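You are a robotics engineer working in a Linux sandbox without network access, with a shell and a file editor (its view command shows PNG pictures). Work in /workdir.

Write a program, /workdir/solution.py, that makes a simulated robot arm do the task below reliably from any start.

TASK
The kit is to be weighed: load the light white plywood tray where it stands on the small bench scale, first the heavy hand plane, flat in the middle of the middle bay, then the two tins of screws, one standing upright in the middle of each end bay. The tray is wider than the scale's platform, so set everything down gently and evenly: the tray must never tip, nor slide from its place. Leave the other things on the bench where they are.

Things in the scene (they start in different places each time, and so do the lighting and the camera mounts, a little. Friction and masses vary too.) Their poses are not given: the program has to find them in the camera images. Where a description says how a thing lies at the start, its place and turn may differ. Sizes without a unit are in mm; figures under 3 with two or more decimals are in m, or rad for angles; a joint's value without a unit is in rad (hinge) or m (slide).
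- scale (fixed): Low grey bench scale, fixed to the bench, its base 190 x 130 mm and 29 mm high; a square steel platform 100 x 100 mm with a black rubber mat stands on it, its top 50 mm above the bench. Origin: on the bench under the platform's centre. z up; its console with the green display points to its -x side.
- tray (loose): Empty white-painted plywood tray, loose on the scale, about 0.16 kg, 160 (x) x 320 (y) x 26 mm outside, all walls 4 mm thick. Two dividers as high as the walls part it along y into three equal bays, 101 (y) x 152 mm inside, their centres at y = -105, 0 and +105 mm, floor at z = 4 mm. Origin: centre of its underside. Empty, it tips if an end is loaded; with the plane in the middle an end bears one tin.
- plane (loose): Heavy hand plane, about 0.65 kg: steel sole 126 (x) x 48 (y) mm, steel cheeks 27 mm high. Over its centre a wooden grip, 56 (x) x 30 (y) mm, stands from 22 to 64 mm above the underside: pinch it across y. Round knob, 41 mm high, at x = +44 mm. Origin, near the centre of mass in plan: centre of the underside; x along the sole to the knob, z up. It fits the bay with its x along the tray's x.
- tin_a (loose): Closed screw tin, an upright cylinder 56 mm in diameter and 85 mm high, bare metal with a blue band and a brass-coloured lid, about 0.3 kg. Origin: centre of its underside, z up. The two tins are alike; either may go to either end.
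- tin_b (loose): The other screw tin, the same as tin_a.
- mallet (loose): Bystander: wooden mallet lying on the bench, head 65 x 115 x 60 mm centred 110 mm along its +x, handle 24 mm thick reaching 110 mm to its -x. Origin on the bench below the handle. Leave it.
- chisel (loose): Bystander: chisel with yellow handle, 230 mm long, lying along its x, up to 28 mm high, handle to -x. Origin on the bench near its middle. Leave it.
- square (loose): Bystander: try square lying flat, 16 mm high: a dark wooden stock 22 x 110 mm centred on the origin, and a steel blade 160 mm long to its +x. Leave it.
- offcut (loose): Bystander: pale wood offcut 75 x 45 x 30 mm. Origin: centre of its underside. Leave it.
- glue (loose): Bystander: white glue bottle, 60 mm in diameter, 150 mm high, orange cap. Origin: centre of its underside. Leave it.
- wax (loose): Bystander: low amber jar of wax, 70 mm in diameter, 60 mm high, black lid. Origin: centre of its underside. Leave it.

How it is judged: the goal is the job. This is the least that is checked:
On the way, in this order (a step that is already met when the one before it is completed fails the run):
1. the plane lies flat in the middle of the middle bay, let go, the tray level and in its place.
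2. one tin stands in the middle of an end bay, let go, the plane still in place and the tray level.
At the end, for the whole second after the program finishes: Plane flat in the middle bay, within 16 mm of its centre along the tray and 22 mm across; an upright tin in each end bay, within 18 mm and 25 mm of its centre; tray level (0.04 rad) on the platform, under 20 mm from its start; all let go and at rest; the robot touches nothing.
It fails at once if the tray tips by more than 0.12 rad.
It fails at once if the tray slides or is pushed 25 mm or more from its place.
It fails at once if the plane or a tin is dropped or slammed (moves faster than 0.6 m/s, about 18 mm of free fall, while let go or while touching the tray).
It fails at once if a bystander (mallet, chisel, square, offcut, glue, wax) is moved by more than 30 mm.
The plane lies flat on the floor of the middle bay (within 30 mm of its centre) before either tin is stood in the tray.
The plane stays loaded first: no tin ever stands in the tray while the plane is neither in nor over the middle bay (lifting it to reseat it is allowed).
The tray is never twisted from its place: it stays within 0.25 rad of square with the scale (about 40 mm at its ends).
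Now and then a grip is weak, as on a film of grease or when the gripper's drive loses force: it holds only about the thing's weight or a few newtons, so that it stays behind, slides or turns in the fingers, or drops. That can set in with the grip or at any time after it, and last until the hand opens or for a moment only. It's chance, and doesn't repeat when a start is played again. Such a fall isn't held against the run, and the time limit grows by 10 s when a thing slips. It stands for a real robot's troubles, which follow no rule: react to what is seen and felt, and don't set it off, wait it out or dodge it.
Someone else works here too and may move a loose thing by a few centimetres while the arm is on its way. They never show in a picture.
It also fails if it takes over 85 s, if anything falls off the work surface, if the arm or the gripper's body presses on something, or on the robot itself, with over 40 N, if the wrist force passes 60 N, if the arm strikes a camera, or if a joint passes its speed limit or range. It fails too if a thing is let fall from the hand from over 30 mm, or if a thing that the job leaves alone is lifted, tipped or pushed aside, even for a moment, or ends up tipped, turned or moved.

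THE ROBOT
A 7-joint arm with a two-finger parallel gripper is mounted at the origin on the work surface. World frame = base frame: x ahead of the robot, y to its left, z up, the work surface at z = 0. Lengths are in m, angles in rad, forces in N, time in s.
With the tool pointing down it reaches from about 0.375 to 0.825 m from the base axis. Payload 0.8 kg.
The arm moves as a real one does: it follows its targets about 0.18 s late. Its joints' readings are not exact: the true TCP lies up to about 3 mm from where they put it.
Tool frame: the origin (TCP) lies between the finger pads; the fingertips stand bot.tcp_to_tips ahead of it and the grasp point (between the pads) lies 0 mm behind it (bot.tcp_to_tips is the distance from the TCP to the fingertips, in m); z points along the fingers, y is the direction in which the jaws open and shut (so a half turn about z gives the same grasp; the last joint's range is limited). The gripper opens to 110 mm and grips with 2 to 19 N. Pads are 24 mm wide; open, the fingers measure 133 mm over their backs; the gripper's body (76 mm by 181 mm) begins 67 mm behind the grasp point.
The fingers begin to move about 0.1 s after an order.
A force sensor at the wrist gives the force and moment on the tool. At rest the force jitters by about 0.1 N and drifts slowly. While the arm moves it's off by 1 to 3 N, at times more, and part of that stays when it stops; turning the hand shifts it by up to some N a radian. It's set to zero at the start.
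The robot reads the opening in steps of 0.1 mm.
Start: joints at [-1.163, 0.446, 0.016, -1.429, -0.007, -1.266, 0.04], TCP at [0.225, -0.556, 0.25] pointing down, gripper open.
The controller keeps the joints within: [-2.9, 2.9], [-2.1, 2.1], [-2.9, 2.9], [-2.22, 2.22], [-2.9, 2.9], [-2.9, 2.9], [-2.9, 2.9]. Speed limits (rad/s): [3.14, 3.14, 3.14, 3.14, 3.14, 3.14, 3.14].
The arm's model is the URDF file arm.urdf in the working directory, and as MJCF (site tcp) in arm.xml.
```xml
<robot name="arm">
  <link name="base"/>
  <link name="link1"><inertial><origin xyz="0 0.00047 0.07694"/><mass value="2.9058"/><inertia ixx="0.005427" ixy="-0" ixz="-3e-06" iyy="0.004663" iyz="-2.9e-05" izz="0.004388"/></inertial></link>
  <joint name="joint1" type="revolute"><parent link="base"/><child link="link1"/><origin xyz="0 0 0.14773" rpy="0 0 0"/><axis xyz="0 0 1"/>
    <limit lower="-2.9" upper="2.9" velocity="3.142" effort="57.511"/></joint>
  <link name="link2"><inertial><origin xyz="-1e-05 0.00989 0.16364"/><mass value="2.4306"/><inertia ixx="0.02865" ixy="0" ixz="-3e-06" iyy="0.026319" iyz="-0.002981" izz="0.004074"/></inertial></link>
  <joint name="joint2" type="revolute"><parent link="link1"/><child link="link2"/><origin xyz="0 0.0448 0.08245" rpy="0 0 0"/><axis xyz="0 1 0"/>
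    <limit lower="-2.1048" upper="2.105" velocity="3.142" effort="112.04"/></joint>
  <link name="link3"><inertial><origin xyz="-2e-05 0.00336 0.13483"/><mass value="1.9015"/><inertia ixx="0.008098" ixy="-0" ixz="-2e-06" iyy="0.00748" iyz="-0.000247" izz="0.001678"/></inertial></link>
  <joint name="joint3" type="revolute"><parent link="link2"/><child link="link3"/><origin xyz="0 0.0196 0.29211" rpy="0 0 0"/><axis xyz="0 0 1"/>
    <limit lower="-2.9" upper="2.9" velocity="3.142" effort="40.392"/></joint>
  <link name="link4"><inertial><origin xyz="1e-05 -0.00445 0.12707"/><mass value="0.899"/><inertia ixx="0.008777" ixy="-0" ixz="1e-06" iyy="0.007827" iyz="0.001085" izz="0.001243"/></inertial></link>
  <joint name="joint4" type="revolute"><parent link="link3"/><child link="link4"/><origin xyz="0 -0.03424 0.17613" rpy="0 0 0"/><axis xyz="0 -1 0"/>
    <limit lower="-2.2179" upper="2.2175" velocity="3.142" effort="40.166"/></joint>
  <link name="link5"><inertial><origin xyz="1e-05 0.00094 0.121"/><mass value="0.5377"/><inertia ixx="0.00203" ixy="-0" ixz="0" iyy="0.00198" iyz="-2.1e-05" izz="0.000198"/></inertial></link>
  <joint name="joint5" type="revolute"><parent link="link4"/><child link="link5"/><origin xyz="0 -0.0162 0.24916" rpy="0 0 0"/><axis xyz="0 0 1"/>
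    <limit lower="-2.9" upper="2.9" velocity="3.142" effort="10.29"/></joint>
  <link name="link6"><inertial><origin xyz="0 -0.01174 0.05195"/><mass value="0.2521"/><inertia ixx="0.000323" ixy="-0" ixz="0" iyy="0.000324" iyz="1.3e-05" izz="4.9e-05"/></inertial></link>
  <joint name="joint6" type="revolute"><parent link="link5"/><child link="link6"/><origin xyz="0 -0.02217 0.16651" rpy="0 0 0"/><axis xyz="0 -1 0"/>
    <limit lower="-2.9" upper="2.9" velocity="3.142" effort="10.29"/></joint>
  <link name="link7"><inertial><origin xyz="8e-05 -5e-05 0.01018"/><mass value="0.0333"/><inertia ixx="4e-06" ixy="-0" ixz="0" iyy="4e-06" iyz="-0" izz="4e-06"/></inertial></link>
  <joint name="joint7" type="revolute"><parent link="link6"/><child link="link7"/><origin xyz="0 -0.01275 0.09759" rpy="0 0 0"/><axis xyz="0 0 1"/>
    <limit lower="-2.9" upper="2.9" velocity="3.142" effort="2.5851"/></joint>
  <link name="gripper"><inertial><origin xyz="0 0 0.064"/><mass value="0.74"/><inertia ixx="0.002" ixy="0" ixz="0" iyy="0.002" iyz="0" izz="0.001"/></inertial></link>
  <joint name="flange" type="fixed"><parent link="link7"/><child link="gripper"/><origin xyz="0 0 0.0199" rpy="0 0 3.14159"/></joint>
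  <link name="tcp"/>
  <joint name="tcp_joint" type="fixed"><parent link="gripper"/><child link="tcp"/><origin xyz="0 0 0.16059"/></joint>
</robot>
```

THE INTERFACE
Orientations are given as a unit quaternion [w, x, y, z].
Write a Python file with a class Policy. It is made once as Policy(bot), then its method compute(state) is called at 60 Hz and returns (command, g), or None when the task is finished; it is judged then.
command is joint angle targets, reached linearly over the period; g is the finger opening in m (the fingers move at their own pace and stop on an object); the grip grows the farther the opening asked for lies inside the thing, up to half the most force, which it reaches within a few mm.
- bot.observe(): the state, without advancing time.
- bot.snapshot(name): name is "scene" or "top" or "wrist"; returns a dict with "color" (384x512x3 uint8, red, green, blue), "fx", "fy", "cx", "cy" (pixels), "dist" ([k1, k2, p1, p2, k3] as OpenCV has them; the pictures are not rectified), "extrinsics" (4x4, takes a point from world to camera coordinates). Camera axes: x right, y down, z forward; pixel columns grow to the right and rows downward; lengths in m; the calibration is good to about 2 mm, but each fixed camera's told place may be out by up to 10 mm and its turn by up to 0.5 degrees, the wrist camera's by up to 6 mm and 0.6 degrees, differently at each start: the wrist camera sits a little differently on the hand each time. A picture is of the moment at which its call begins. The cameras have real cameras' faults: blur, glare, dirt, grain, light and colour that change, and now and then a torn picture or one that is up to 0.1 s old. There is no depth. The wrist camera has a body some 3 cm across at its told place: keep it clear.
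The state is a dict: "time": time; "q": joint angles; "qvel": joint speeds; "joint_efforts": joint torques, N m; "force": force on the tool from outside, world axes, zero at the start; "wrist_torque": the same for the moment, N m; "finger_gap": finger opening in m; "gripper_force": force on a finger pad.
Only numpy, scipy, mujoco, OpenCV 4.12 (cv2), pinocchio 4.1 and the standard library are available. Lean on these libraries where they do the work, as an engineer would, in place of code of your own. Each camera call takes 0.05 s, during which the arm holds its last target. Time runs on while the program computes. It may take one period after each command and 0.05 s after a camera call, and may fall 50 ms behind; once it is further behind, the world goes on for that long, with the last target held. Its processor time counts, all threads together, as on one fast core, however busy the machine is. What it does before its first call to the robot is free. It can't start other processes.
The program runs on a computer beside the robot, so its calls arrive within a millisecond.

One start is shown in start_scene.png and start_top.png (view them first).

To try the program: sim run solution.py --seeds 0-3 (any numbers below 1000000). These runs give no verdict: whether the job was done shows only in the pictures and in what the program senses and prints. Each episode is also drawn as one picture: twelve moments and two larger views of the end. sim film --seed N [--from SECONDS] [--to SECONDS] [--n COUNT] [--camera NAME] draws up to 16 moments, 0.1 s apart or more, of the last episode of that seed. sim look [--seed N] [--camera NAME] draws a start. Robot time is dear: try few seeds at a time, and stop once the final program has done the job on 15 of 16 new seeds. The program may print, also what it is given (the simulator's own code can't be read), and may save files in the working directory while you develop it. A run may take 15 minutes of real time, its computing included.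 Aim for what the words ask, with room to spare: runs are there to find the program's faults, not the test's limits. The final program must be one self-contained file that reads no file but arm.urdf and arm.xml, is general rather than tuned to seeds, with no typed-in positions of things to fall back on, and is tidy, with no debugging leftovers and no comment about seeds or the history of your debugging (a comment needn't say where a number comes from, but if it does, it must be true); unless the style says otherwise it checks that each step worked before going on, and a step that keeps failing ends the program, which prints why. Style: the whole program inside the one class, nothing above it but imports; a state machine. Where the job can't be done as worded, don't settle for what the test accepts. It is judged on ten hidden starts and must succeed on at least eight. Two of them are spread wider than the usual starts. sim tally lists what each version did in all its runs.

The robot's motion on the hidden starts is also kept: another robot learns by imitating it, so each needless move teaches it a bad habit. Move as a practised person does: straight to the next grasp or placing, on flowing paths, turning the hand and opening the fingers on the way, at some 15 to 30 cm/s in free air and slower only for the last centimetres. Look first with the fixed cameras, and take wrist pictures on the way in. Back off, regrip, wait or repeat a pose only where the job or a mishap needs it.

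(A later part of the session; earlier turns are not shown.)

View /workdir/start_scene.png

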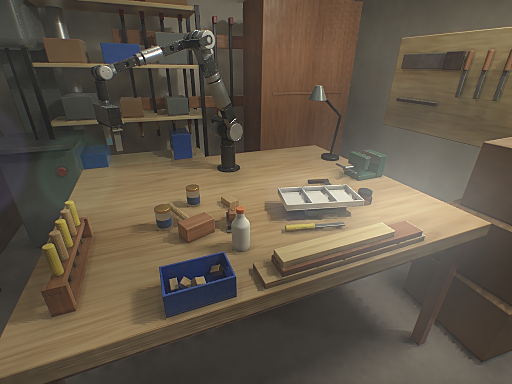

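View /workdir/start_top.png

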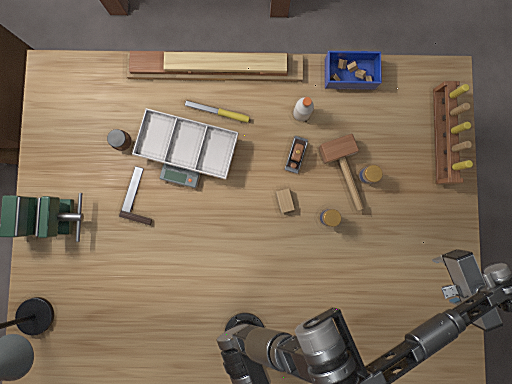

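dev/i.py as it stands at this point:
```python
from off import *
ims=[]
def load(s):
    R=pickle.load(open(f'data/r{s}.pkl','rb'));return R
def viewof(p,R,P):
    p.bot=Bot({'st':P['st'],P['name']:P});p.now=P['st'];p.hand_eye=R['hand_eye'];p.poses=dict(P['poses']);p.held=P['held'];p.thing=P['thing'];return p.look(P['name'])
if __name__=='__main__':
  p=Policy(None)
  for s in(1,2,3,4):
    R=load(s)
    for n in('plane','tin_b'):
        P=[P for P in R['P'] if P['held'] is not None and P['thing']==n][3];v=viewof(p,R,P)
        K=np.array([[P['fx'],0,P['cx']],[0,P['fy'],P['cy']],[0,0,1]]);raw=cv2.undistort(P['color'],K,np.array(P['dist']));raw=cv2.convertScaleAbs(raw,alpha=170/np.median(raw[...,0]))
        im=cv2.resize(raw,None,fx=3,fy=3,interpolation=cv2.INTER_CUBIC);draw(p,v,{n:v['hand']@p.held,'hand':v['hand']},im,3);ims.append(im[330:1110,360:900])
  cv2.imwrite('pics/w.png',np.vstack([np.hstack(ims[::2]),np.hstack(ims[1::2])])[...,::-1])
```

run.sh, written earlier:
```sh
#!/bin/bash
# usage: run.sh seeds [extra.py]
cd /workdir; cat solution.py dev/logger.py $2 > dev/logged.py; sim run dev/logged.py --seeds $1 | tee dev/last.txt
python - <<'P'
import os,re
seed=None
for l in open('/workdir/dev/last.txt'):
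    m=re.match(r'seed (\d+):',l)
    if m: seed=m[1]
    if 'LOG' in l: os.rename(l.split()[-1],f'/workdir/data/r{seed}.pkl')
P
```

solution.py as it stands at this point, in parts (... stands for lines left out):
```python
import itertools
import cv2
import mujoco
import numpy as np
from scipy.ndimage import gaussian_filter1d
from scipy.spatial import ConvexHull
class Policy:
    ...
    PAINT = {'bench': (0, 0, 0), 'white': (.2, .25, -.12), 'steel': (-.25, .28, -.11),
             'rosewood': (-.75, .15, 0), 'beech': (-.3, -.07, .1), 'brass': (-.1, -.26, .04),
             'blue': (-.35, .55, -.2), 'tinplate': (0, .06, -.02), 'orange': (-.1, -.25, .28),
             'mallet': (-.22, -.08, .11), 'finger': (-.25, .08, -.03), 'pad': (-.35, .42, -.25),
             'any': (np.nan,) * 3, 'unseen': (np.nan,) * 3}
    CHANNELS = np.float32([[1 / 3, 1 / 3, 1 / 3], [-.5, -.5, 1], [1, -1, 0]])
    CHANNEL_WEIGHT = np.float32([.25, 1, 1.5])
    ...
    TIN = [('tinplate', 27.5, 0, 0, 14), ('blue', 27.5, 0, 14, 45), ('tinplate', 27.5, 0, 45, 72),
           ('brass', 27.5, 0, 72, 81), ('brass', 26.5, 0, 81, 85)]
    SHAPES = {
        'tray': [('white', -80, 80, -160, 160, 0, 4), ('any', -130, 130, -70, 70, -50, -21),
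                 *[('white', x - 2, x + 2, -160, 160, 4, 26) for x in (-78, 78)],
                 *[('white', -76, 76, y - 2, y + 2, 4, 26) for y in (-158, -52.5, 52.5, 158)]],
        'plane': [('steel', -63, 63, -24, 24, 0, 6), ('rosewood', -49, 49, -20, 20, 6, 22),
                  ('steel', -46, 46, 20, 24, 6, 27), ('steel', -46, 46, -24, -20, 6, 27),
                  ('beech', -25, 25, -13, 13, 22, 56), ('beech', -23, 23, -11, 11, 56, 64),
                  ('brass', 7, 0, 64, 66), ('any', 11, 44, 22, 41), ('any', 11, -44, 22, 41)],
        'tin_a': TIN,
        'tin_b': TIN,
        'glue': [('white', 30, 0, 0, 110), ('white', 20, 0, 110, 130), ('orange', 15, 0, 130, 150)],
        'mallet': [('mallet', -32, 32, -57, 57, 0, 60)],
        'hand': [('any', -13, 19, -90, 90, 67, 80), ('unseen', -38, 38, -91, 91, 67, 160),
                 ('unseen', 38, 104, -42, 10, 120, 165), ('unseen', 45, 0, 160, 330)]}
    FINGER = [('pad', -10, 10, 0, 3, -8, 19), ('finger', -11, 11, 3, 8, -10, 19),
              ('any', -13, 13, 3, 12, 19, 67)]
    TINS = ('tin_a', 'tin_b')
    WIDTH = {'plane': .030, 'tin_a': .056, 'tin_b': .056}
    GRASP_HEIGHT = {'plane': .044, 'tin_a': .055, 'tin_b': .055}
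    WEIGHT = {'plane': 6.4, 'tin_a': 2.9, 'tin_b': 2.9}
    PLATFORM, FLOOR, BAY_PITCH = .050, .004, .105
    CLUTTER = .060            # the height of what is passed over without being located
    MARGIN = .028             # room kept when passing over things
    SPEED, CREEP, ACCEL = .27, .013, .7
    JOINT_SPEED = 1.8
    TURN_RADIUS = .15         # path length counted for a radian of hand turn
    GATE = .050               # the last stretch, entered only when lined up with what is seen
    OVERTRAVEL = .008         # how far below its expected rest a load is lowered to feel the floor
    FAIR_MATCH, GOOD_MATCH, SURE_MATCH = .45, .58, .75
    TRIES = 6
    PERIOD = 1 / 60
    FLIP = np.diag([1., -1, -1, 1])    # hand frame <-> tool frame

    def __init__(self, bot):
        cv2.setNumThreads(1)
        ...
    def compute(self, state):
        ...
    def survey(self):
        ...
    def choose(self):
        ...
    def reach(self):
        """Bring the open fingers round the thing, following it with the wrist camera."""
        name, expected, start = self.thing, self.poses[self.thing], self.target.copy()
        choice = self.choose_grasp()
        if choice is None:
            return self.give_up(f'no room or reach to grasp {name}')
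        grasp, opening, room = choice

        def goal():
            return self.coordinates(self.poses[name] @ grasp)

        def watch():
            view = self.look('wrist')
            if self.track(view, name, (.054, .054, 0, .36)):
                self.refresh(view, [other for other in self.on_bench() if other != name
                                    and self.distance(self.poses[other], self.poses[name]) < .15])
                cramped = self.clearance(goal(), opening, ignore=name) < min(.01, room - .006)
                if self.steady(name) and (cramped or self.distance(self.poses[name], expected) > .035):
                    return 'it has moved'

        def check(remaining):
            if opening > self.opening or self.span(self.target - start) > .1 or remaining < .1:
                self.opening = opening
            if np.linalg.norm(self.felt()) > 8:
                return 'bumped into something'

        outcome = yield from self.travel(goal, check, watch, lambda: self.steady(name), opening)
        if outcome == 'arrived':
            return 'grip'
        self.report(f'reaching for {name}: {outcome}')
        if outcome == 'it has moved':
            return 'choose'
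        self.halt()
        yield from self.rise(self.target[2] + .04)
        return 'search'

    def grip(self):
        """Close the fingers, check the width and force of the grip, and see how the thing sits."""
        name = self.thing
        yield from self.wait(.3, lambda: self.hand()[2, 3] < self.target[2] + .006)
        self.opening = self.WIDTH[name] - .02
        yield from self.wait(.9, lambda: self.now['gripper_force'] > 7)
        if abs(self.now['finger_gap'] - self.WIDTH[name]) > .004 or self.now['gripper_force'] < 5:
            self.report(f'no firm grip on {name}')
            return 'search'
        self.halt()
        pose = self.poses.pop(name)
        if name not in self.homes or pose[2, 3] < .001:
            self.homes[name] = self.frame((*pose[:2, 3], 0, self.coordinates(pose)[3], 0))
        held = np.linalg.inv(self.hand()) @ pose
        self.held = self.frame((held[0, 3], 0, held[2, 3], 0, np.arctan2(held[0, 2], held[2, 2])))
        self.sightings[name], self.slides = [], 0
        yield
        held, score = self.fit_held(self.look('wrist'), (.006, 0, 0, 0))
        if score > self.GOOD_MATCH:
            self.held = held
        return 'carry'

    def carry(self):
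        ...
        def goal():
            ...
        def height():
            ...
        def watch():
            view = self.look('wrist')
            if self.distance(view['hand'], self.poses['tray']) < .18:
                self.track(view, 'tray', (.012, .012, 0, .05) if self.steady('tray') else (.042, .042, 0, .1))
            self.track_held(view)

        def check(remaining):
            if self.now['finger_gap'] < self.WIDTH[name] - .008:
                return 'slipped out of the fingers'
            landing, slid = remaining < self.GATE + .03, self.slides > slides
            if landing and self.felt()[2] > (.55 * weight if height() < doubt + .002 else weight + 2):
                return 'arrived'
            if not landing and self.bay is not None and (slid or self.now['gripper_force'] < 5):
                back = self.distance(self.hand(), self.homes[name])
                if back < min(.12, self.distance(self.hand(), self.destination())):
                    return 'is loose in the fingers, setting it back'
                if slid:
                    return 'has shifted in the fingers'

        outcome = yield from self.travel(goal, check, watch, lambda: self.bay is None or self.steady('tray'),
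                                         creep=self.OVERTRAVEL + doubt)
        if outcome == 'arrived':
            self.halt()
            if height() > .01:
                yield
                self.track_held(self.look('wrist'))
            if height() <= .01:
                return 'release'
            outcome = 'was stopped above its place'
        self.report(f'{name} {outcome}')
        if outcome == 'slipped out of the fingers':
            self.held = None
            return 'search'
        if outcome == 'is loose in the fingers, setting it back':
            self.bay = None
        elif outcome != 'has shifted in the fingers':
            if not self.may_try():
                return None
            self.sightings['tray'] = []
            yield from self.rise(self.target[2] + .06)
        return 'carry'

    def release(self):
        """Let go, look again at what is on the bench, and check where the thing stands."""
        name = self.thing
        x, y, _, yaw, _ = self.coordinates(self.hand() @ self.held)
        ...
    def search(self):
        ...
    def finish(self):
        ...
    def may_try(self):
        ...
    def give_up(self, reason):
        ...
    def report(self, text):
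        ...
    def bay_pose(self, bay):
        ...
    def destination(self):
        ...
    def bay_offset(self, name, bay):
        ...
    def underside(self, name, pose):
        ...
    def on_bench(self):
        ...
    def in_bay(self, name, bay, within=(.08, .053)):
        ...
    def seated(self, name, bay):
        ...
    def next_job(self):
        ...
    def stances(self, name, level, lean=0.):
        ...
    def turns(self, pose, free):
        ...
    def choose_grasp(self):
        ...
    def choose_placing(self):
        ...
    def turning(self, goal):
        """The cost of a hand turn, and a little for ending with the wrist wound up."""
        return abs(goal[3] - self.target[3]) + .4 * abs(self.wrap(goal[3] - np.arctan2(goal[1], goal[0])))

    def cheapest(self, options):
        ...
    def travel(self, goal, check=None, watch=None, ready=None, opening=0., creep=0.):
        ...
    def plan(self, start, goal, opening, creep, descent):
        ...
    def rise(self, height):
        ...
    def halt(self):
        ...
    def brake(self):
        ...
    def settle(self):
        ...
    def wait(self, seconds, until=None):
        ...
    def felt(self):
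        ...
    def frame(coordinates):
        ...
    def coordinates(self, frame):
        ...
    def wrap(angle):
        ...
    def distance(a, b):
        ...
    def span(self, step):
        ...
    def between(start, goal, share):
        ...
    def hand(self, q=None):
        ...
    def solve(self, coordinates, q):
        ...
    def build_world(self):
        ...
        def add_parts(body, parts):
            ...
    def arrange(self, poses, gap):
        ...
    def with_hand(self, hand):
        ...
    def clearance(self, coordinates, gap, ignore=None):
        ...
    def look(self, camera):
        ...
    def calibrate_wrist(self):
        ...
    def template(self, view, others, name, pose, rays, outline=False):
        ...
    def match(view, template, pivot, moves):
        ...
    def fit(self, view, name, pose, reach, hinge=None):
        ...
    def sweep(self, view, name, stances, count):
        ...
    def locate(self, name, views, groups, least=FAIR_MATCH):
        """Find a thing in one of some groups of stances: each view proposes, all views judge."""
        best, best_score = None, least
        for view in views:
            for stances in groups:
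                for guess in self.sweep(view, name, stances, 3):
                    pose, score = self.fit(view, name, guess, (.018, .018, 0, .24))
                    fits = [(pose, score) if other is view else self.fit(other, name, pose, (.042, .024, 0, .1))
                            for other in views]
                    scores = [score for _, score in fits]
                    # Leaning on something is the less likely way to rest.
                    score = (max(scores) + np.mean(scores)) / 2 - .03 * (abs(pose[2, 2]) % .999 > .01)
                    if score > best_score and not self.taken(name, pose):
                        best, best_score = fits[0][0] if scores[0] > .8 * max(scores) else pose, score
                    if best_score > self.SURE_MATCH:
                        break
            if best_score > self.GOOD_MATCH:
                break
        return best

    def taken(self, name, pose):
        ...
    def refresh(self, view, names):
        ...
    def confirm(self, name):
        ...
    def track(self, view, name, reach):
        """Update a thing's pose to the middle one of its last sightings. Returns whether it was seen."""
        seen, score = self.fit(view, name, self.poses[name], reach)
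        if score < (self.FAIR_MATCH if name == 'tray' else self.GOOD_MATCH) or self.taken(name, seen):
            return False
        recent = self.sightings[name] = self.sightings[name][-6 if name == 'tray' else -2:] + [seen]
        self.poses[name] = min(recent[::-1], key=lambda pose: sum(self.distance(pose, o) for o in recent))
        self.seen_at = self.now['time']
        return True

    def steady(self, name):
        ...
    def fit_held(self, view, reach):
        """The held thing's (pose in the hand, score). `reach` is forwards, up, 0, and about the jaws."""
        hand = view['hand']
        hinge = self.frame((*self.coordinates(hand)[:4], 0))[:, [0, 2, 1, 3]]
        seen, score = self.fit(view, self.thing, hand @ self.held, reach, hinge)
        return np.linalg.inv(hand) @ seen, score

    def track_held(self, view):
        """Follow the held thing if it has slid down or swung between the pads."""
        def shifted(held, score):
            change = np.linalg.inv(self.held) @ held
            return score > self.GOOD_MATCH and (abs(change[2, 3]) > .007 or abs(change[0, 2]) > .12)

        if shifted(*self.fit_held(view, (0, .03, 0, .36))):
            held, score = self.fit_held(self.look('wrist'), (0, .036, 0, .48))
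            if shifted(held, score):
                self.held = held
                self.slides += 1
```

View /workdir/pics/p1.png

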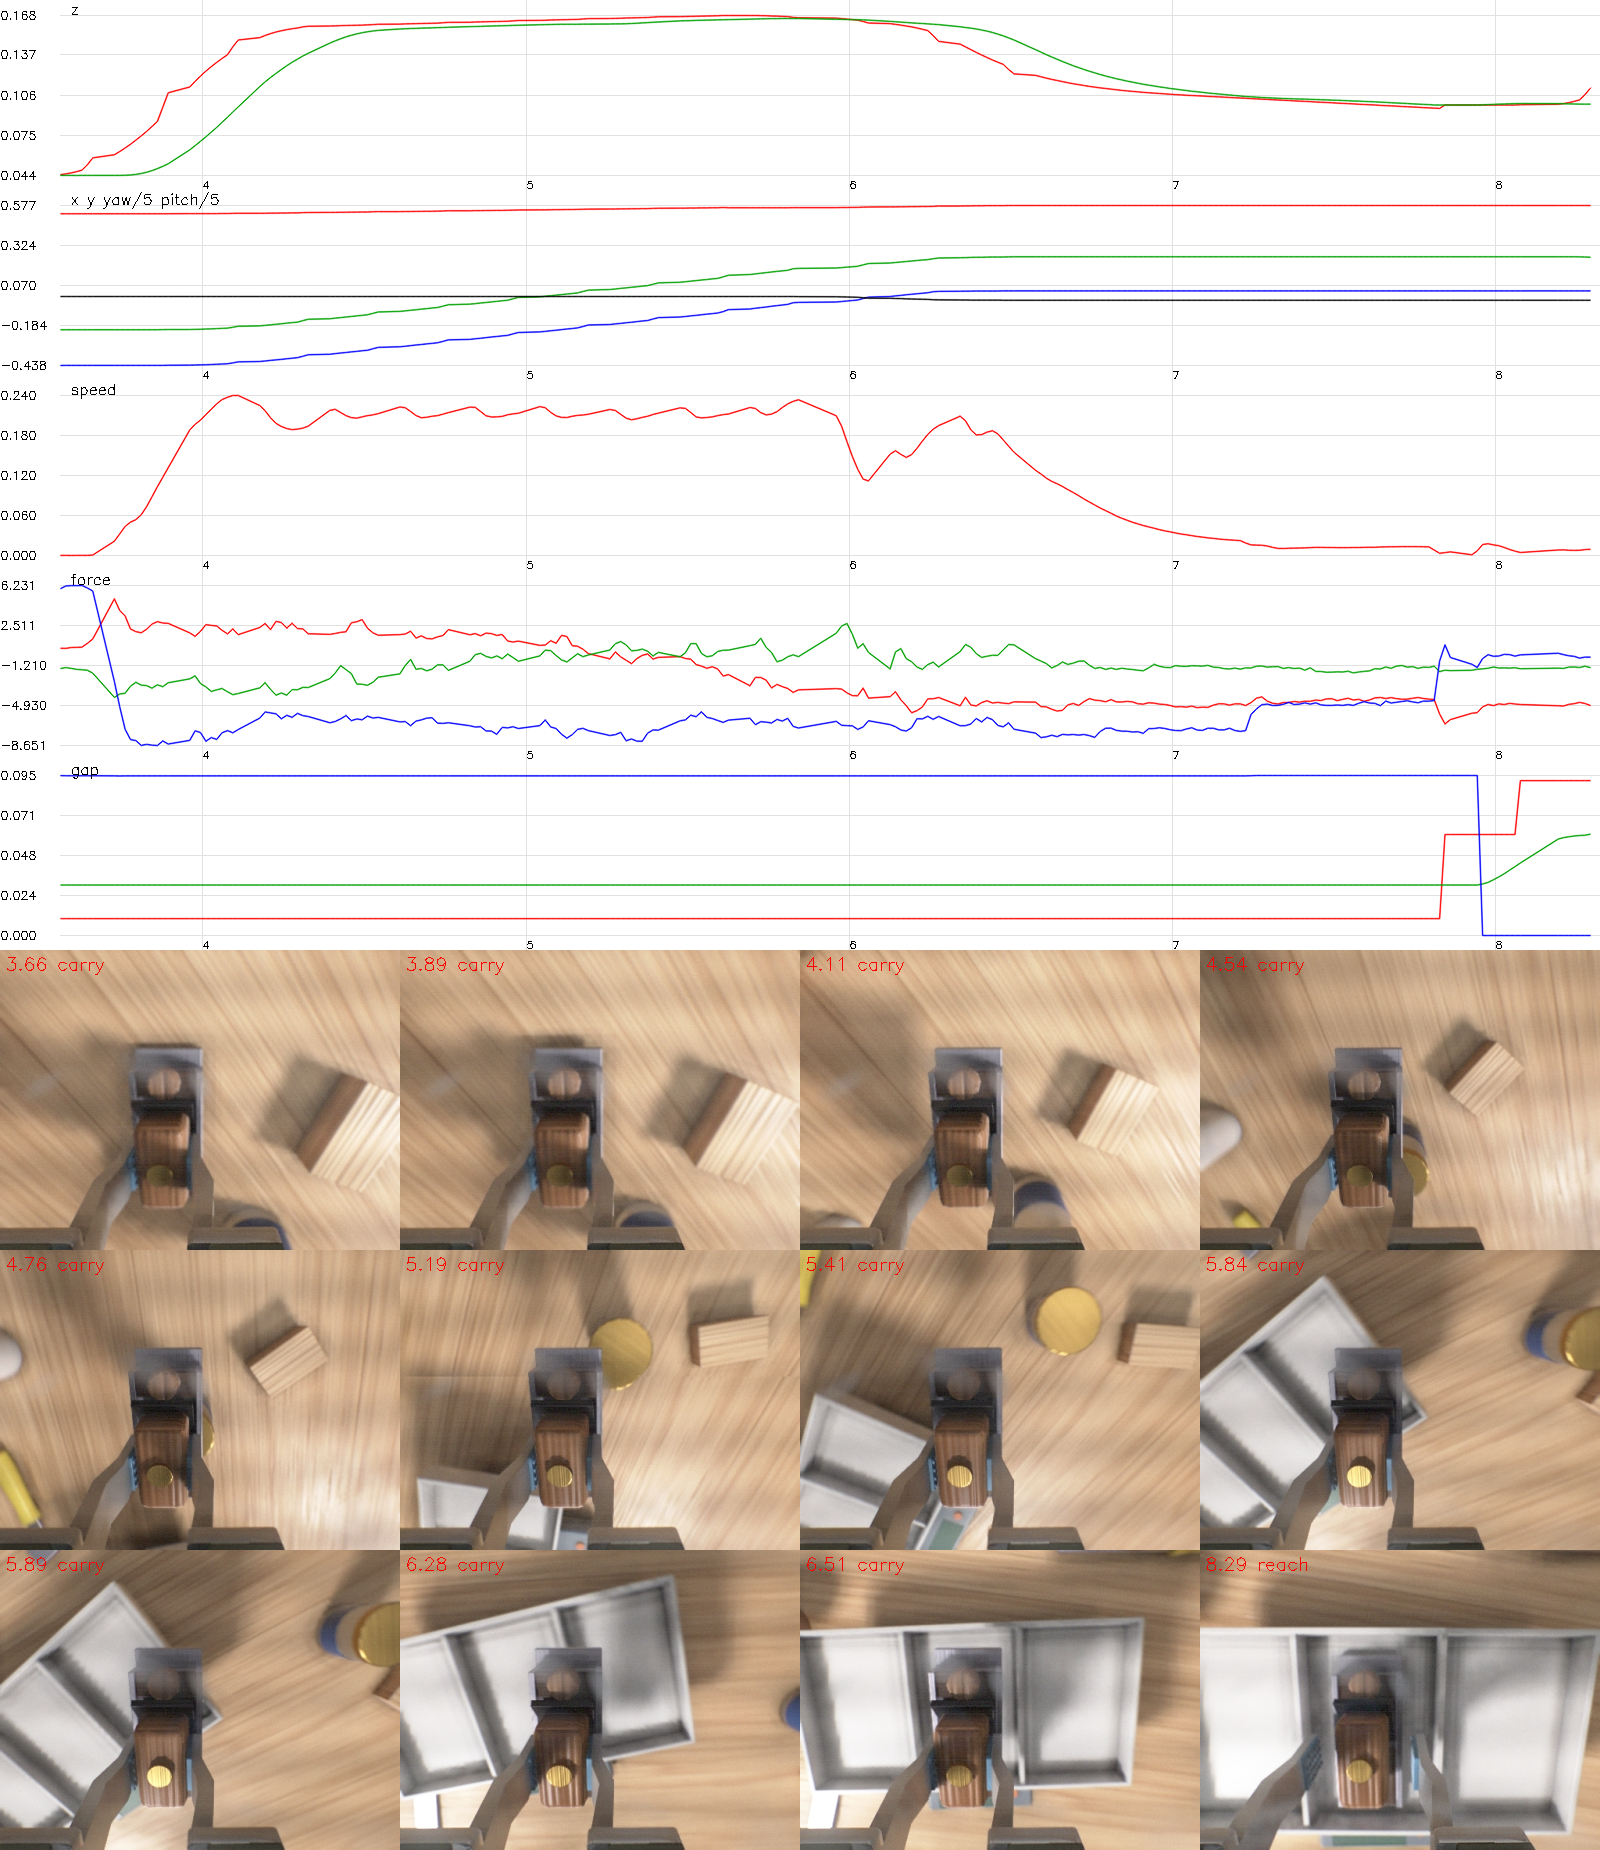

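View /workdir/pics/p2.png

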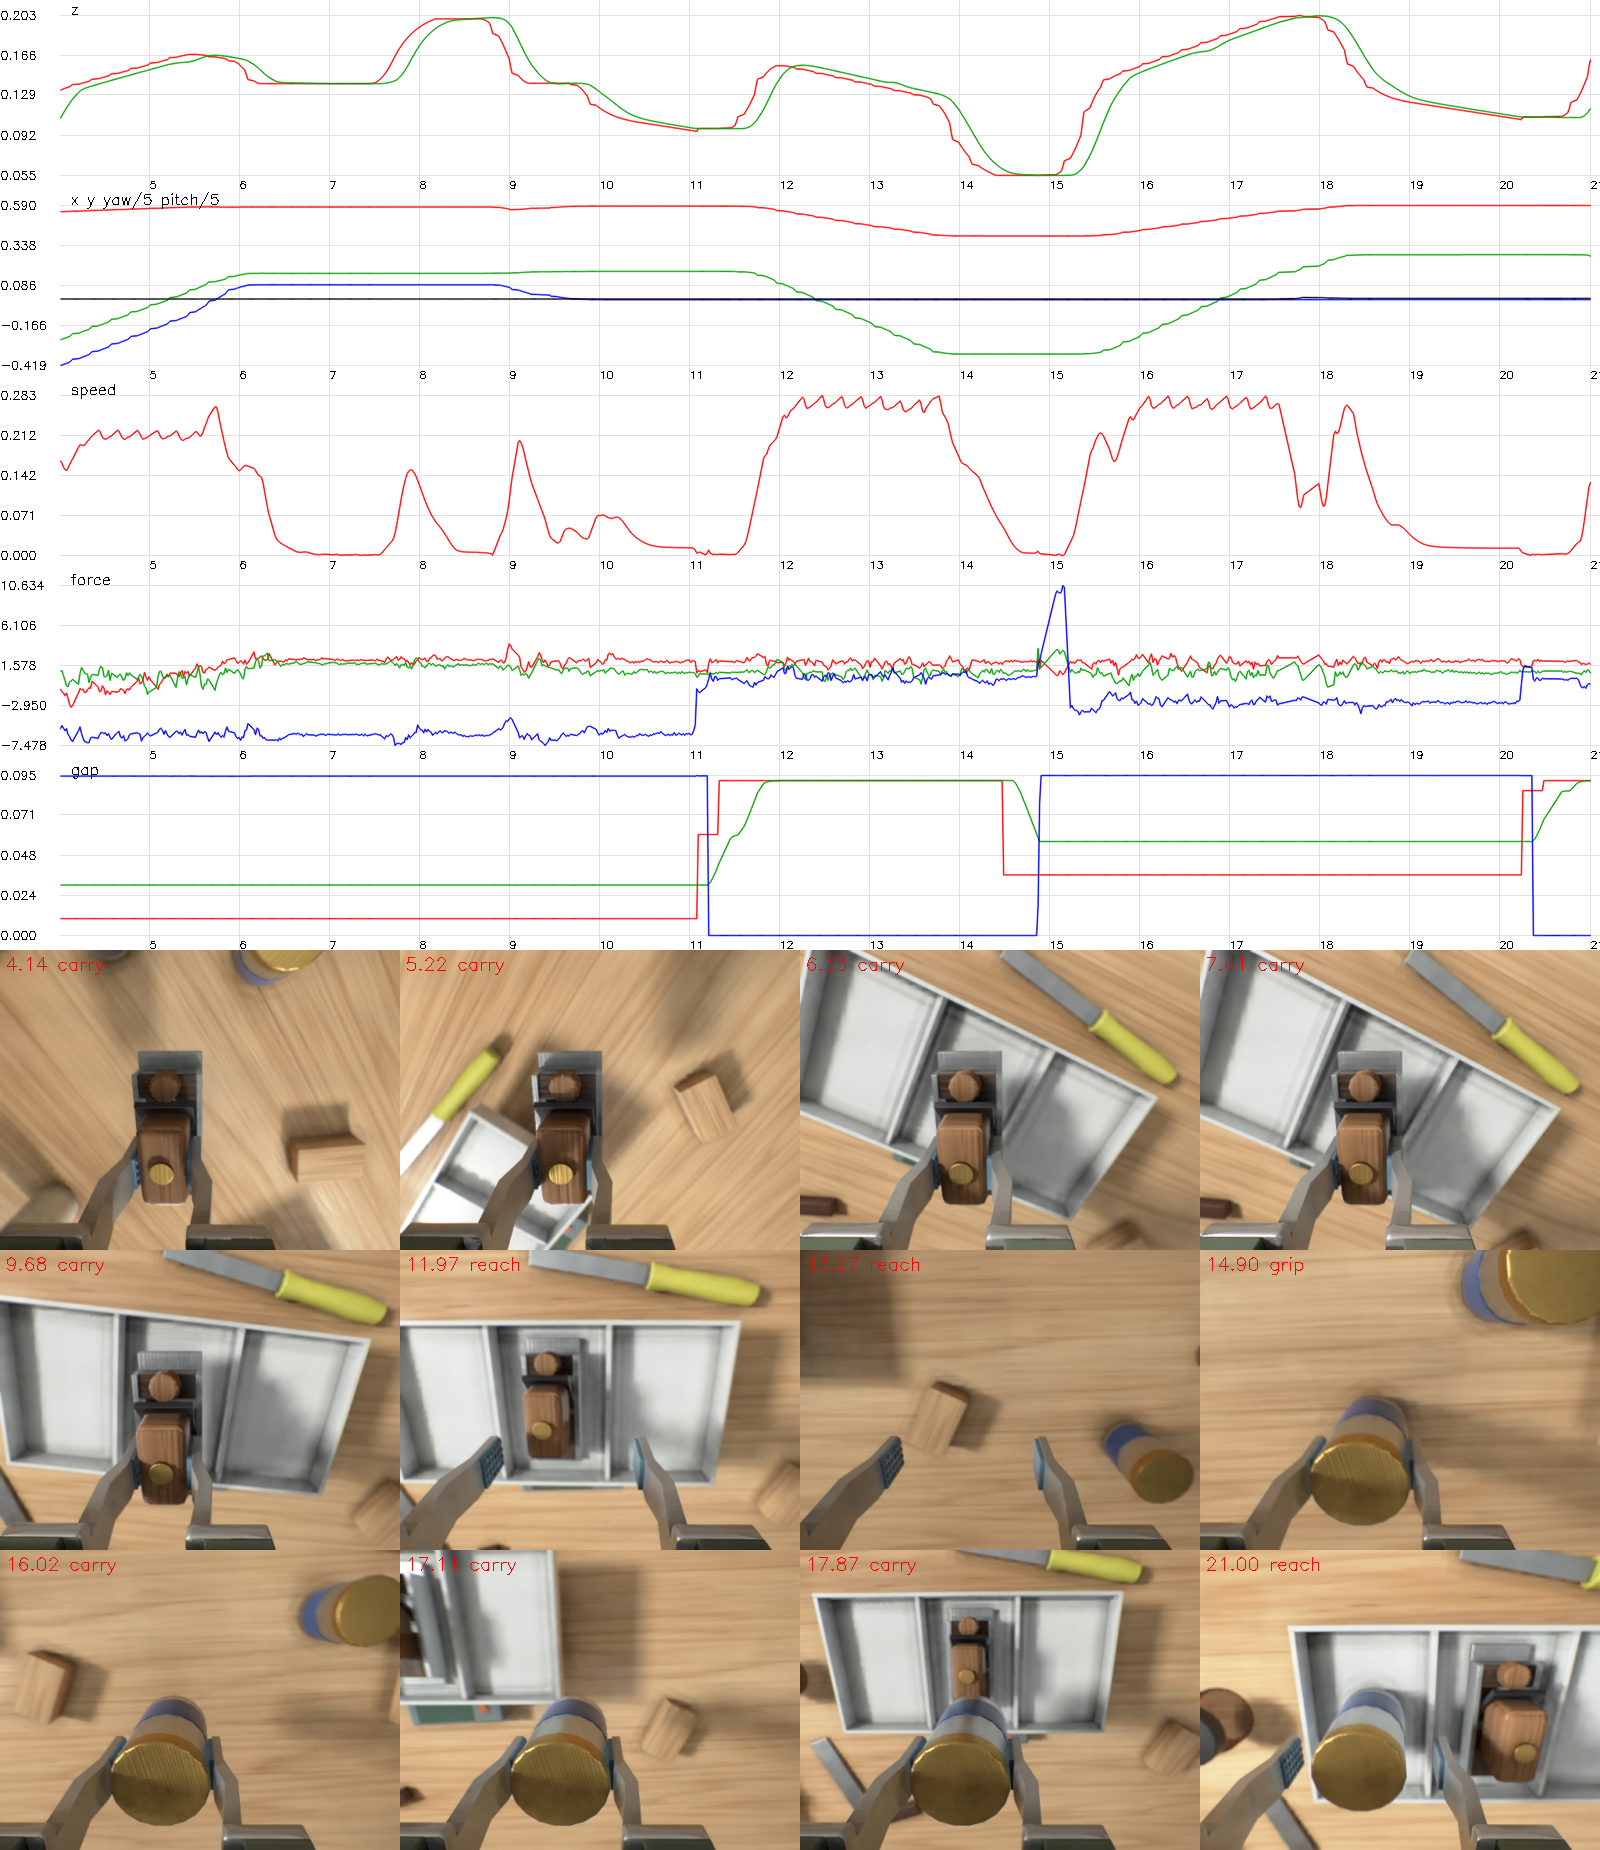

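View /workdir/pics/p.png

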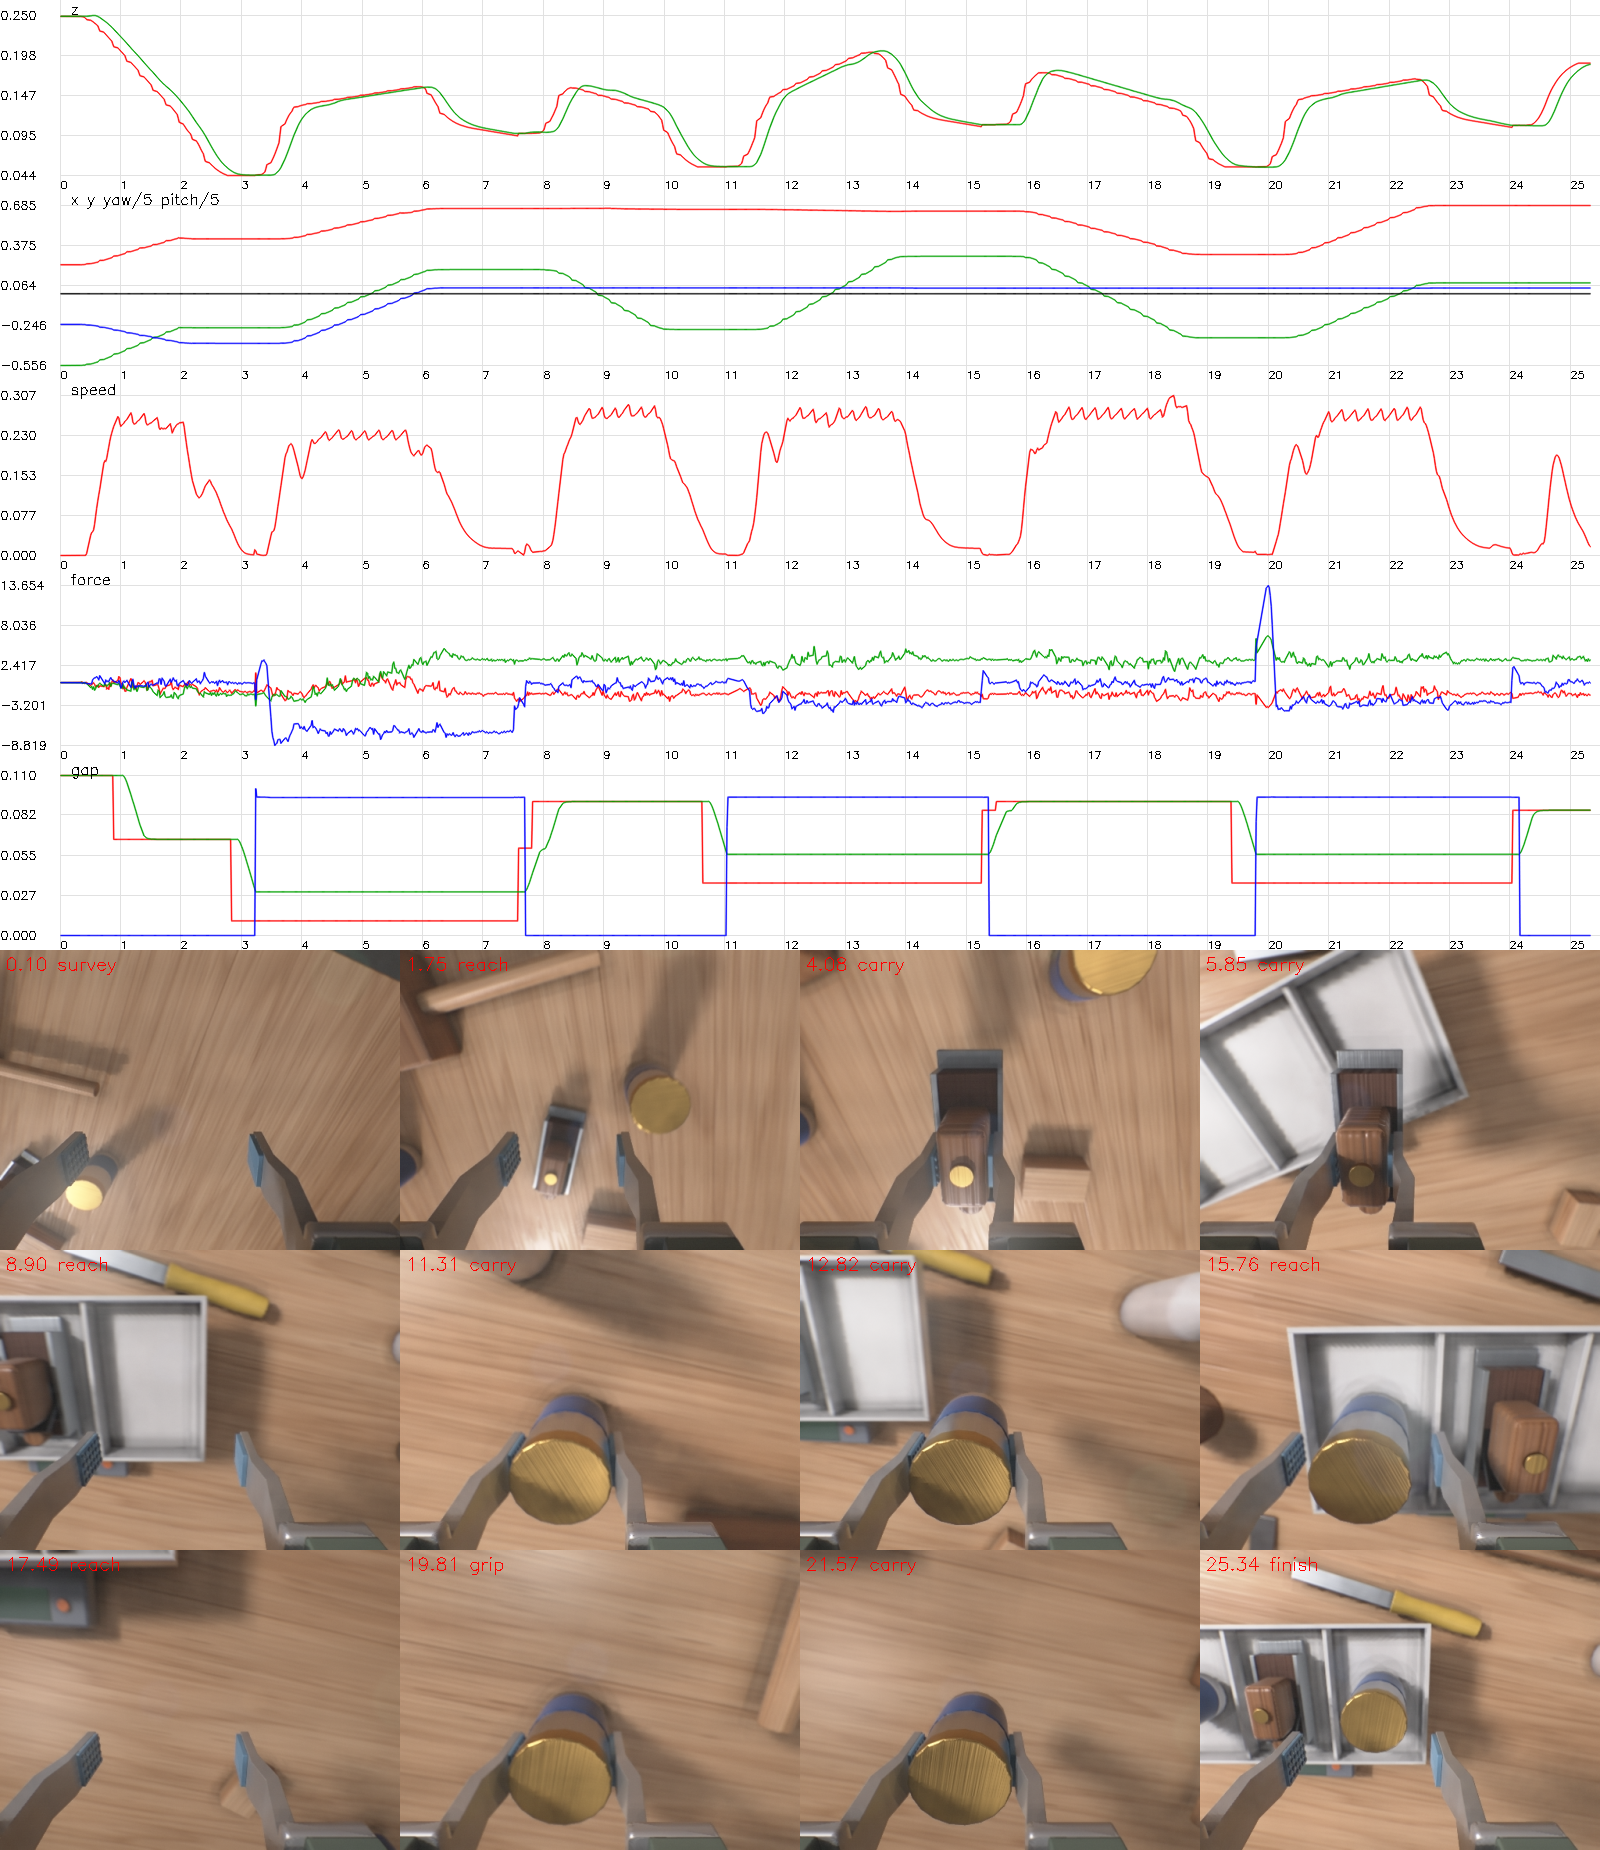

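```bash
cd /workdir; cat > dev/m.py <<'E'
from i import *
p=Policy(None)
for s in sys.argv[1:]:
    R=load(s);o=[];first={}
    for k,P in enumerate(R['P']):
        if P['name']!='wrist' or P['state']!='carry':continue
        if R['P'][k-1]['state']=='grip':h0=P['held']
        v=viewof(p,R,P);p.held=h0
        h,sc=p.fit_held(v,(0,.03,0,.36));s0=p.fit_held(v,(0,0,0,0))[1];c=np.linalg.inv(p.held)@h
        o.append((sc-s0,P['st']['time'],P['thing'],c[2,3]*1e3,c[0,2],sc))
    o.sort(reverse=True);print(s,' | '.join('%.2f t%.1f %s dz%.0f p%.2f s%.2f'%x for x in o[:4]))
R=load(9)
for l in R['L']:
    if 19.2<l['time']<20.15:print('%.2f'%l['time'],l['state'],((l['p']-l['x'][:3])*1e3).round(1),l['force'].round(1),'%.1f'%(l['finger_gap']*1e3))
E
python dev/m.py 5 6 7 8 9 10 11 12
```

```text
5 0.01 t12.8 tin_a dz1 p-0.04 s0.87 | 0.01 t12.2 tin_a dz-0 p-0.03 s0.80 | 0.01 t13.2 tin_a dz1 p-0.03 s0.86 | 0.01 t12.6 tin_a dz0 p-0.03 s0.88
6 0.02 t5.9 plane dz4 p0.12 s0.80 | 0.01 t5.4 plane dz-1 p0.03 s0.76 | 0.01 t6.5 plane dz2 p0.11 s0.82 | 0.01 t6.1 plane dz2 p0.07 s0.82
7 0.05 t4.6 plane dz-4 p0.03 s0.67 | 0.04 t4.8 plane dz-4 p0.04 s0.69 | 0.02 t4.4 plane dz-2 p0.03 s0.68 | 0.01 t3.7 plane dz-0 p0.02 s0.71
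8 0.01 t12.7 tin_b dz1 p-0.04 s0.84 | 0.01 t13.2 tin_b dz1 p-0.03 s0.84 | 0.01 t12.5 tin_b dz0 p-0.03 s0.86 | 0.01 t12.9 tin_b dz1 p-0.02 s0.83
9 0.02 t13.0 tin_b dz-0 p-0.04 s0.80 | 0.01 t22.7 tin_a dz2 p-0.04 s0.84 | 0.01 t22.9 tin_a dz2 p-0.03 s0.88 | 0.01 t13.5 tin_b dz-0 p-0.04 s0.89
10 0.23 t3.8 plane dz-18 p-0.01 s0.75 | 0.13 t3.7 plane dz-11 p-0.00 s0.77 | 0.02 t7.9 plane dz3 p0.08 s0.79 | 0.02 t14.8 tin_a dz2 p-0.02 s0.87
11 0.02 t5.2 plane dz-2 p0.03 s0.81 | 0.02 t5.0 plane dz-3 p0.00 s0.79 | 0.01 t17.9 tin_b dz1 p-0.03 s0.88 | 0.01 t27.7 tin_a dz-1 p-0.04 s0.86
12 0.50 t18.8 tin_a dz-23 p-0.05 s0.81 | 0.29 t18.7 tin_a dz-19 p-0.07 s0.84 | 0.03 t5.1 plane dz-4 p-0.03 s0.83 | 0.02 t5.3 plane dz-3 p-0.03 s0.82
19.21 reach [ 1.9 -3.  16.8] [-2.3  2.8  0. ] 92.0
19.23 reach [ 1.8 -2.7 15.8] [-2.3  2.7 -0.2] 92.0
19.24 reach [ 1.7 -2.4 14.7] [-2.2  2.7 -0.2] 92.0
19.26 reach [ 1.7 -2.1 13.8] [-1.7  3.  -0.3] 92.0
19.27 reach [ 1.6 -1.8 12.9] [-1.8  3.3  0.1] 92.0
19.29 reach [ 1.5 -1.6 11.6] [-1.6  3.3 -0. ] 92.0
19.31 grip [ 1.4 -1.4 10.4] [-1.3  3.3  0.3] 92.0
19.32 grip [ 1.3 -1.2  9.2] [-1.5  3.5  0.1] 92.0
19.34 grip [ 1.2 -1.1  8.1] [-1.3  3.4  0. ] 92.0
19.36 grip [ 1.1 -0.9  7. ] [-1.5  3.2  0.1] 92.0
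19.38 grip [ 1.  -0.8  6.1] [-1.6  3.1 -0.2] 92.0
19.39 grip [ 0.9 -0.7  5.2] [-1.5  3.1  0. ] 92.0
19.41 grip [ 0.8 -0.6  4.5] [-1.6  3.2 -0.2] 92.0
19.43 grip [ 0.7 -0.5  3.9] [-1.6  3.4 -0.2] 92.0
19.44 grip [ 0.6 -0.5  3.3] [-1.7  3.4 -0.4] 92.0
19.46 grip [ 0.5 -0.4  2.8] [-1.6  3.5 -0.2] 92.0
19.48 grip [ 0.5 -0.4  2.4] [-1.4  3.2  0. ] 92.0
19.49 grip [ 0.4 -0.3  2.1] [-1.5  3.1 -0.1] 92.0
19.51 grip [ 0.4 -0.3  1.8] [-1.4  3.3 -0. ] 91.4
19.52 grip [ 0.4 -0.3  1.6] [-1.5  3.2 -0.1] 90.3
19.54 grip [ 0.4 -0.3  1.4] [-1.5  3.  -0.2] 88.9
19.56 grip [ 0.3 -0.3  1.2] [-1.7  3.1 -0. ] 87.2
19.57 grip [ 0.3 -0.3  1.1] [-1.6  3.  -0. ] 85.3
19.59 grip [ 0.3 -0.3  1. ] [-1.6  3.1  0. ] 83.2
19.61 grip [ 0.3 -0.3  0.9] [-1.8  3.1  0. ] 81.1
19.62 grip [ 0.3 -0.3  0.8] [-1.8  3.2  0. ] 78.8
19.64 grip [ 0.3 -0.3  0.7] [-1.7  3.2  0.1] 76.7
19.66 grip [ 0.2 -0.3  0.6] [-1.5  3.1  0.1] 74.3
19.68 grip [ 0.2 -0.2  0.5] [-1.5  3.3  0.1] 72.0
19.69 grip [ 0.2 -0.2  0.4] [-1.6  3.2  0.1] 69.7
19.71 grip [ 0.1 -0.2  0.3] [-1.7  3.2 -0.1] 67.3
19.73 grip [ 0.1 -0.2  0.2] [-1.6  3.3  0.1] 65.0
19.74 grip [ 0.1 -0.1  0.1] [-1.5  3.2  0.3] 62.6
19.76 grip [ 0.  -0.1 -0. ] [-1.5  3.1  0.2] 60.4
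19.77 grip [ 0.  -0.1 -0.1] [-1.5  3.3  0.2] 57.9
19.79 grip [-0.   0.1  0. ] [-3.   6.2  4.9] 55.8
19.81 carry [-0.   0.  -0.2] [-1.7  4.2  5.9] 55.8
19.96 carry [ 0.2 -0.3 -0.6] [-3.5  6.4 13.3] 55.8
19.98 carry [ 0.2 -0.3 -1.2] [-3.4  6.5 13.4] 55.8
19.99 carry [ 0.2 -0.4 -2. ] [-3.5  6.5 13.7] 55.8
20.01 carry [ 0.2 -0.4 -3. ] [-3.4  6.4 13.3] 55.8
20.02 carry [ 0.2 -0.4 -4.1] [-3.2  6.3 12.2] 55.8
20.04 carry [ 0.2 -0.4 -8.2] [-3.   6.  10.7] 55.8
20.06 carry [  0.2  -0.5 -13.6] [-2.8  5.3  8.1] 55.8
20.12 carry [ -0.   -0.1 -15.6] [-1.3  3.2 -3.3] 55.8
20.14 carry [ -0.3   0.3 -17.9] [-1.5  3.5 -3.2] 55.8
```

```bash
cd /workdir; python - <<'E'
s=open('solution.py').read()
def rep(a,b):
    global s
    assert s.count(a)==1,a
    s=s.replace(a,b)
s=s[:s.index("    def track_held")]+'''    def track_held(self, view):
        """Follow the held thing if it has plainly slid down or swung between the pads."""
        held, score = self.fit_held(view, (0, .036, 0, .48))
        if score > max(self.GOOD_MATCH, self.fit_held(view, (0, 0, 0, 0))[1] + .09):
            self.held = held
            self.slides += 1
'''
rep("""        self.halt()
        pose = self.poses.pop(name)
""","""        self.halt()
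        self.target[2] += .001    # closing presses the thing down a little
        pose = self.poses.pop(name)
""")
rep("(.042, .042, 0, .1))\n            self.track_held","(.042, .042, 0, .3))\n            self.track_held")
rep("score < (self.FAIR_MATCH if name == 'tray' else self.GOOD_MATCH) or","score < self.GOOD_MATCH or")
rep("FAIR_MATCH, GOOD_MATCH, SURE_MATCH = .45, .58, .75","FAIR_MATCH, GOOD_MATCH, SURE_MATCH = .45, .55, .72")
rep("""                    if best_score > self.SURE_MATCH:
                        break
            if best_score > self.GOOD_MATCH:
                break
""","""                    if best_score > self.SURE_MATCH:
                        break
            if best_score > self.SURE_MATCH:
                break
""")
rep("""            self.sightings['tray'] = []
            yield from self.rise(self.target[2] + .06)
""","""            yield from self.rise(self.target[2] + .06)
            self.sightings['tray'] = []
            tray = self.poses.pop('tray')
            seen = self.locate('tray', [self.look('wrist')], [self.stances('tray', self.PLATFORM)],
                               self.GOOD_MATCH)
            self.poses['tray'] = tray if seen is None or 'tray' in self.homes else seen
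""")
rep("""        return abs(goal[3] - self.target[3]) + .4 * abs(self.wrap(goal[3] - np.arctan2(goal[1], goal[0])))
""","""        x, y = self.poses['tray'][:2, 3]
        to_come = .9 if self.thing == 'plane' and self.held is None else .4
        return abs(goal[3] - self.target[3]) + to_come * abs(self.wrap(goal[3] - np.arctan2(y, x)))
""")
rep('"""The cost of a hand turn, and a little for ending with the wrist wound up."""','"""The cost of a hand turn, and of leaving the wrist wound up for work at the tray."""')
open('solution.py','w').write(s)
E
cat > dev/n.py <<'E'
from i import *
for s in range(1,13):
    R=load(s);D={P['name']:P for P in R['P'][2::-1]};D['st']=R['P'][0]['st'];p=Policy(Bot(D));t0=time.process_time();p.compute(D['st']);t=time.process_time()-t0
    a=p.coordinates(p.poses['tray']);b=p.coordinates(R['P'][-1]['poses']['tray']);print(s,'%.2f'%t,((a-b)[:2]*1e3).round(),np.degrees(p.wrap(2*(a-b)[3])/2).round(1),list(p.poses))
E
python dev/n.py
cat > dev/sab.py <<'E'


Logged = Policy
class Policy(Logged):
    """Test rig: lays the first tin on its side on the bench, and drops the second one in mid-carry."""
    done1 = done2 = False; until = -1
    def grip(s):
        r = yield from super().grip()
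        if r == 'carry' and s.thing in s.TINS and not s.done1:
            s.done1 = s.thing
            rng = np.random.default_rng(int(abs(s.target[0]) * 1e5))
            g = s.target.copy(); g[4] = rng.choice([-.75, .75]); g[3] += rng.uniform(-1.5, 1.5); g[2] = .066
            if not np.isfinite(s.clearance(g, .09)) or s.clearance(g, .09) < .01: g[4] *= -1
            yield from s.travel(lambda: g, creep=.005); yield from s.settle()
            s.opening = .1; s.held = None
            yield from s.wait(.6); g2 = s.target.copy(); g2[2] = .15; g2[4] = 0
            yield from s.rise(.13); yield from s.travel(lambda: g2); yield from s.settle()
            s.report('RIG toppled'); return 'search'
        return r
    def meddle(s, out):
        t = s.now['time']
        if s.done1 and not s.done2 and s.held is not None and s.thing in s.TINS and s.thing != s.done1 and s.thing in s.homes and s.distance(s.hand(), s.homes[s.thing]) > .06:
            s.done2 = True; s.until = t + .12; s.report('RIG drop')
        return (out[0], .07) if t < s.until else out
E
time dev/run.sh 5-8 dev/sab.py
```

```text
1 2.97 [-3. 17.] -1.1 ['glue', 'tin_a', 'tin_b', 'plane', 'tray', 'mallet']
2 3.02 [16.  1.] -0.8 ['glue', 'tin_a', 'tin_b', 'plane', 'tray', 'mallet']
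3 2.19 [ 8. -4.] -1.6 ['glue', 'tin_a', 'tin_b', 'plane', 'tray', 'mallet']
4 2.50 [-1. -0.] -1.7 ['glue', 'tin_a', 'tin_b', 'plane', 'tray', 'mallet']
5 2.27 [ 3. -1.] -0.8 ['glue', 'tin_a', 'tin_b', 'plane', 'tray', 'mallet']
6 4.32 [ 0. -4.] -0.8 ['glue', 'tin_a', 'tin_b', 'plane', 'tray', 'mallet']
7 2.91 [ 2. -1.] -0.9 ['glue', 'tin_a', 'tin_b', 'plane', 'tray', 'mallet']
8 2.06 [ 6. -4.] -0.8 ['glue', 'tin_a', 'tin_b', 'plane', 'tray', 'mallet']
9 3.85 [15.  6.] -1.3 ['glue', 'tin_a', 'tin_b', 'plane', 'tray', 'mallet']
10 2.79 [4. 0.] -1.2 ['glue', 'tin_a', 'tin_b', 'plane', 'tray', 'mallet']
11 4.10 [-8. -1.] -0.0 ['glue', 'tin_a', 'tin_b', 'plane', 'tray', 'mallet']
12 2.22 [6. 7.] -0.8 ['glue', 'tin_a', 'tin_b', 'plane', 'tray', 'mallet']
seed 5: ran (37.16 s, 0.91 s of it while the program computed)
  peaks (forces smoothed over 0.04 s; joint_speed as a share of its limit): {'wrist_N': 7.87, 'joint_speed': 0.6}
  printed:
      7.5 s  plane set down, -1 mm along and -0 mm across its bay
     16.3 s  RIG toppled
     22.5 s  tin_a set down, -1 mm along and -1 mm across its bay
     27.6 s  RIG drop
     27.7 s  tin_b is loose in the fingers, setting it back
     28.1 s  tin_b slipped out of the fingers
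     34.4 s  tin_b set down, +5 mm along and -1 mm across its bay
     35.8 s  the tray is loaded
    LOG /workdir/data/run_116956372759.pkl
seed 6: ran (31.36 s, 0.51 s of it while the program computed)
  peaks (forces smoothed over 0.04 s; joint_speed as a share of its limit): {'wrist_N': 12.58, 'joint_speed': 0.58}
  printed:
      7.9 s  plane set down, +1 mm along and -1 mm across its bay
     17.8 s  RIG toppled
     22.8 s  tin_b was stopped above its place
     25.0 s  tin_b was stopped above its place
     26.7 s  tin_b was stopped above its place
     28.4 s  tin_b was stopped above its place
     30.1 s  tin_b was stopped above its place
     30.1 s  stopped: tin_b is not loaded after 6 tries
    LOG /workdir/data/run_93494306157.pkl
seed 7: ran (16.92 s, 0.45 s of it while the program computed)
  peaks (forces smoothed over 0.04 s; joint_speed as a share of its limit): {'wrist_N': 8.19, 'joint_speed': 0.34}
  printed:
      7.2 s  plane set down, +1 mm along and -0 mm across its bay
     15.4 s  RIG toppled
     15.5 s  stopped: no room or reach to grasp tin_b
    LOG /workdir/data/run_25924417405.pkl
seed 8: ran (37.58 s, 0.91 s of it while the program computed)
  peaks (forces smoothed over 0.04 s; joint_speed as a share of its limit): {'wrist_N': 7.92, 'joint_speed': 0.59}; upsets: ['plane was moved 16 mm at 1.4 s']
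  printed:
      7.2 s  plane set down, +1 mm along and -2 mm across its bay
     17.0 s  RIG toppled
     23.3 s  tin_b set down, -1 mm along and +2 mm across its bay
     28.6 s  RIG drop
     28.7 s  tin_a is loose in the fingers, setting it back
     29.0 s  tin_a slipped out of the fingers
     34.8 s  tin_a set down, +3 mm along and +0 mm across its bay
     36.2 s  the tray is loaded
    LOG /workdir/data/run_121393637604.pkl
seed 5 drawn, picture: /workdir/pics/film_29_5.png
seed 6 drawn, picture: /workdir/pics/film_29_6.png
seed 7 drawn, picture: /workdir/pics/film_29_7.png
seed 8 drawn, picture: /workdir/pics/film_29_8.png
4 run

real	2m55.797s
user	0m0.118s
sys	0m0.104s
```

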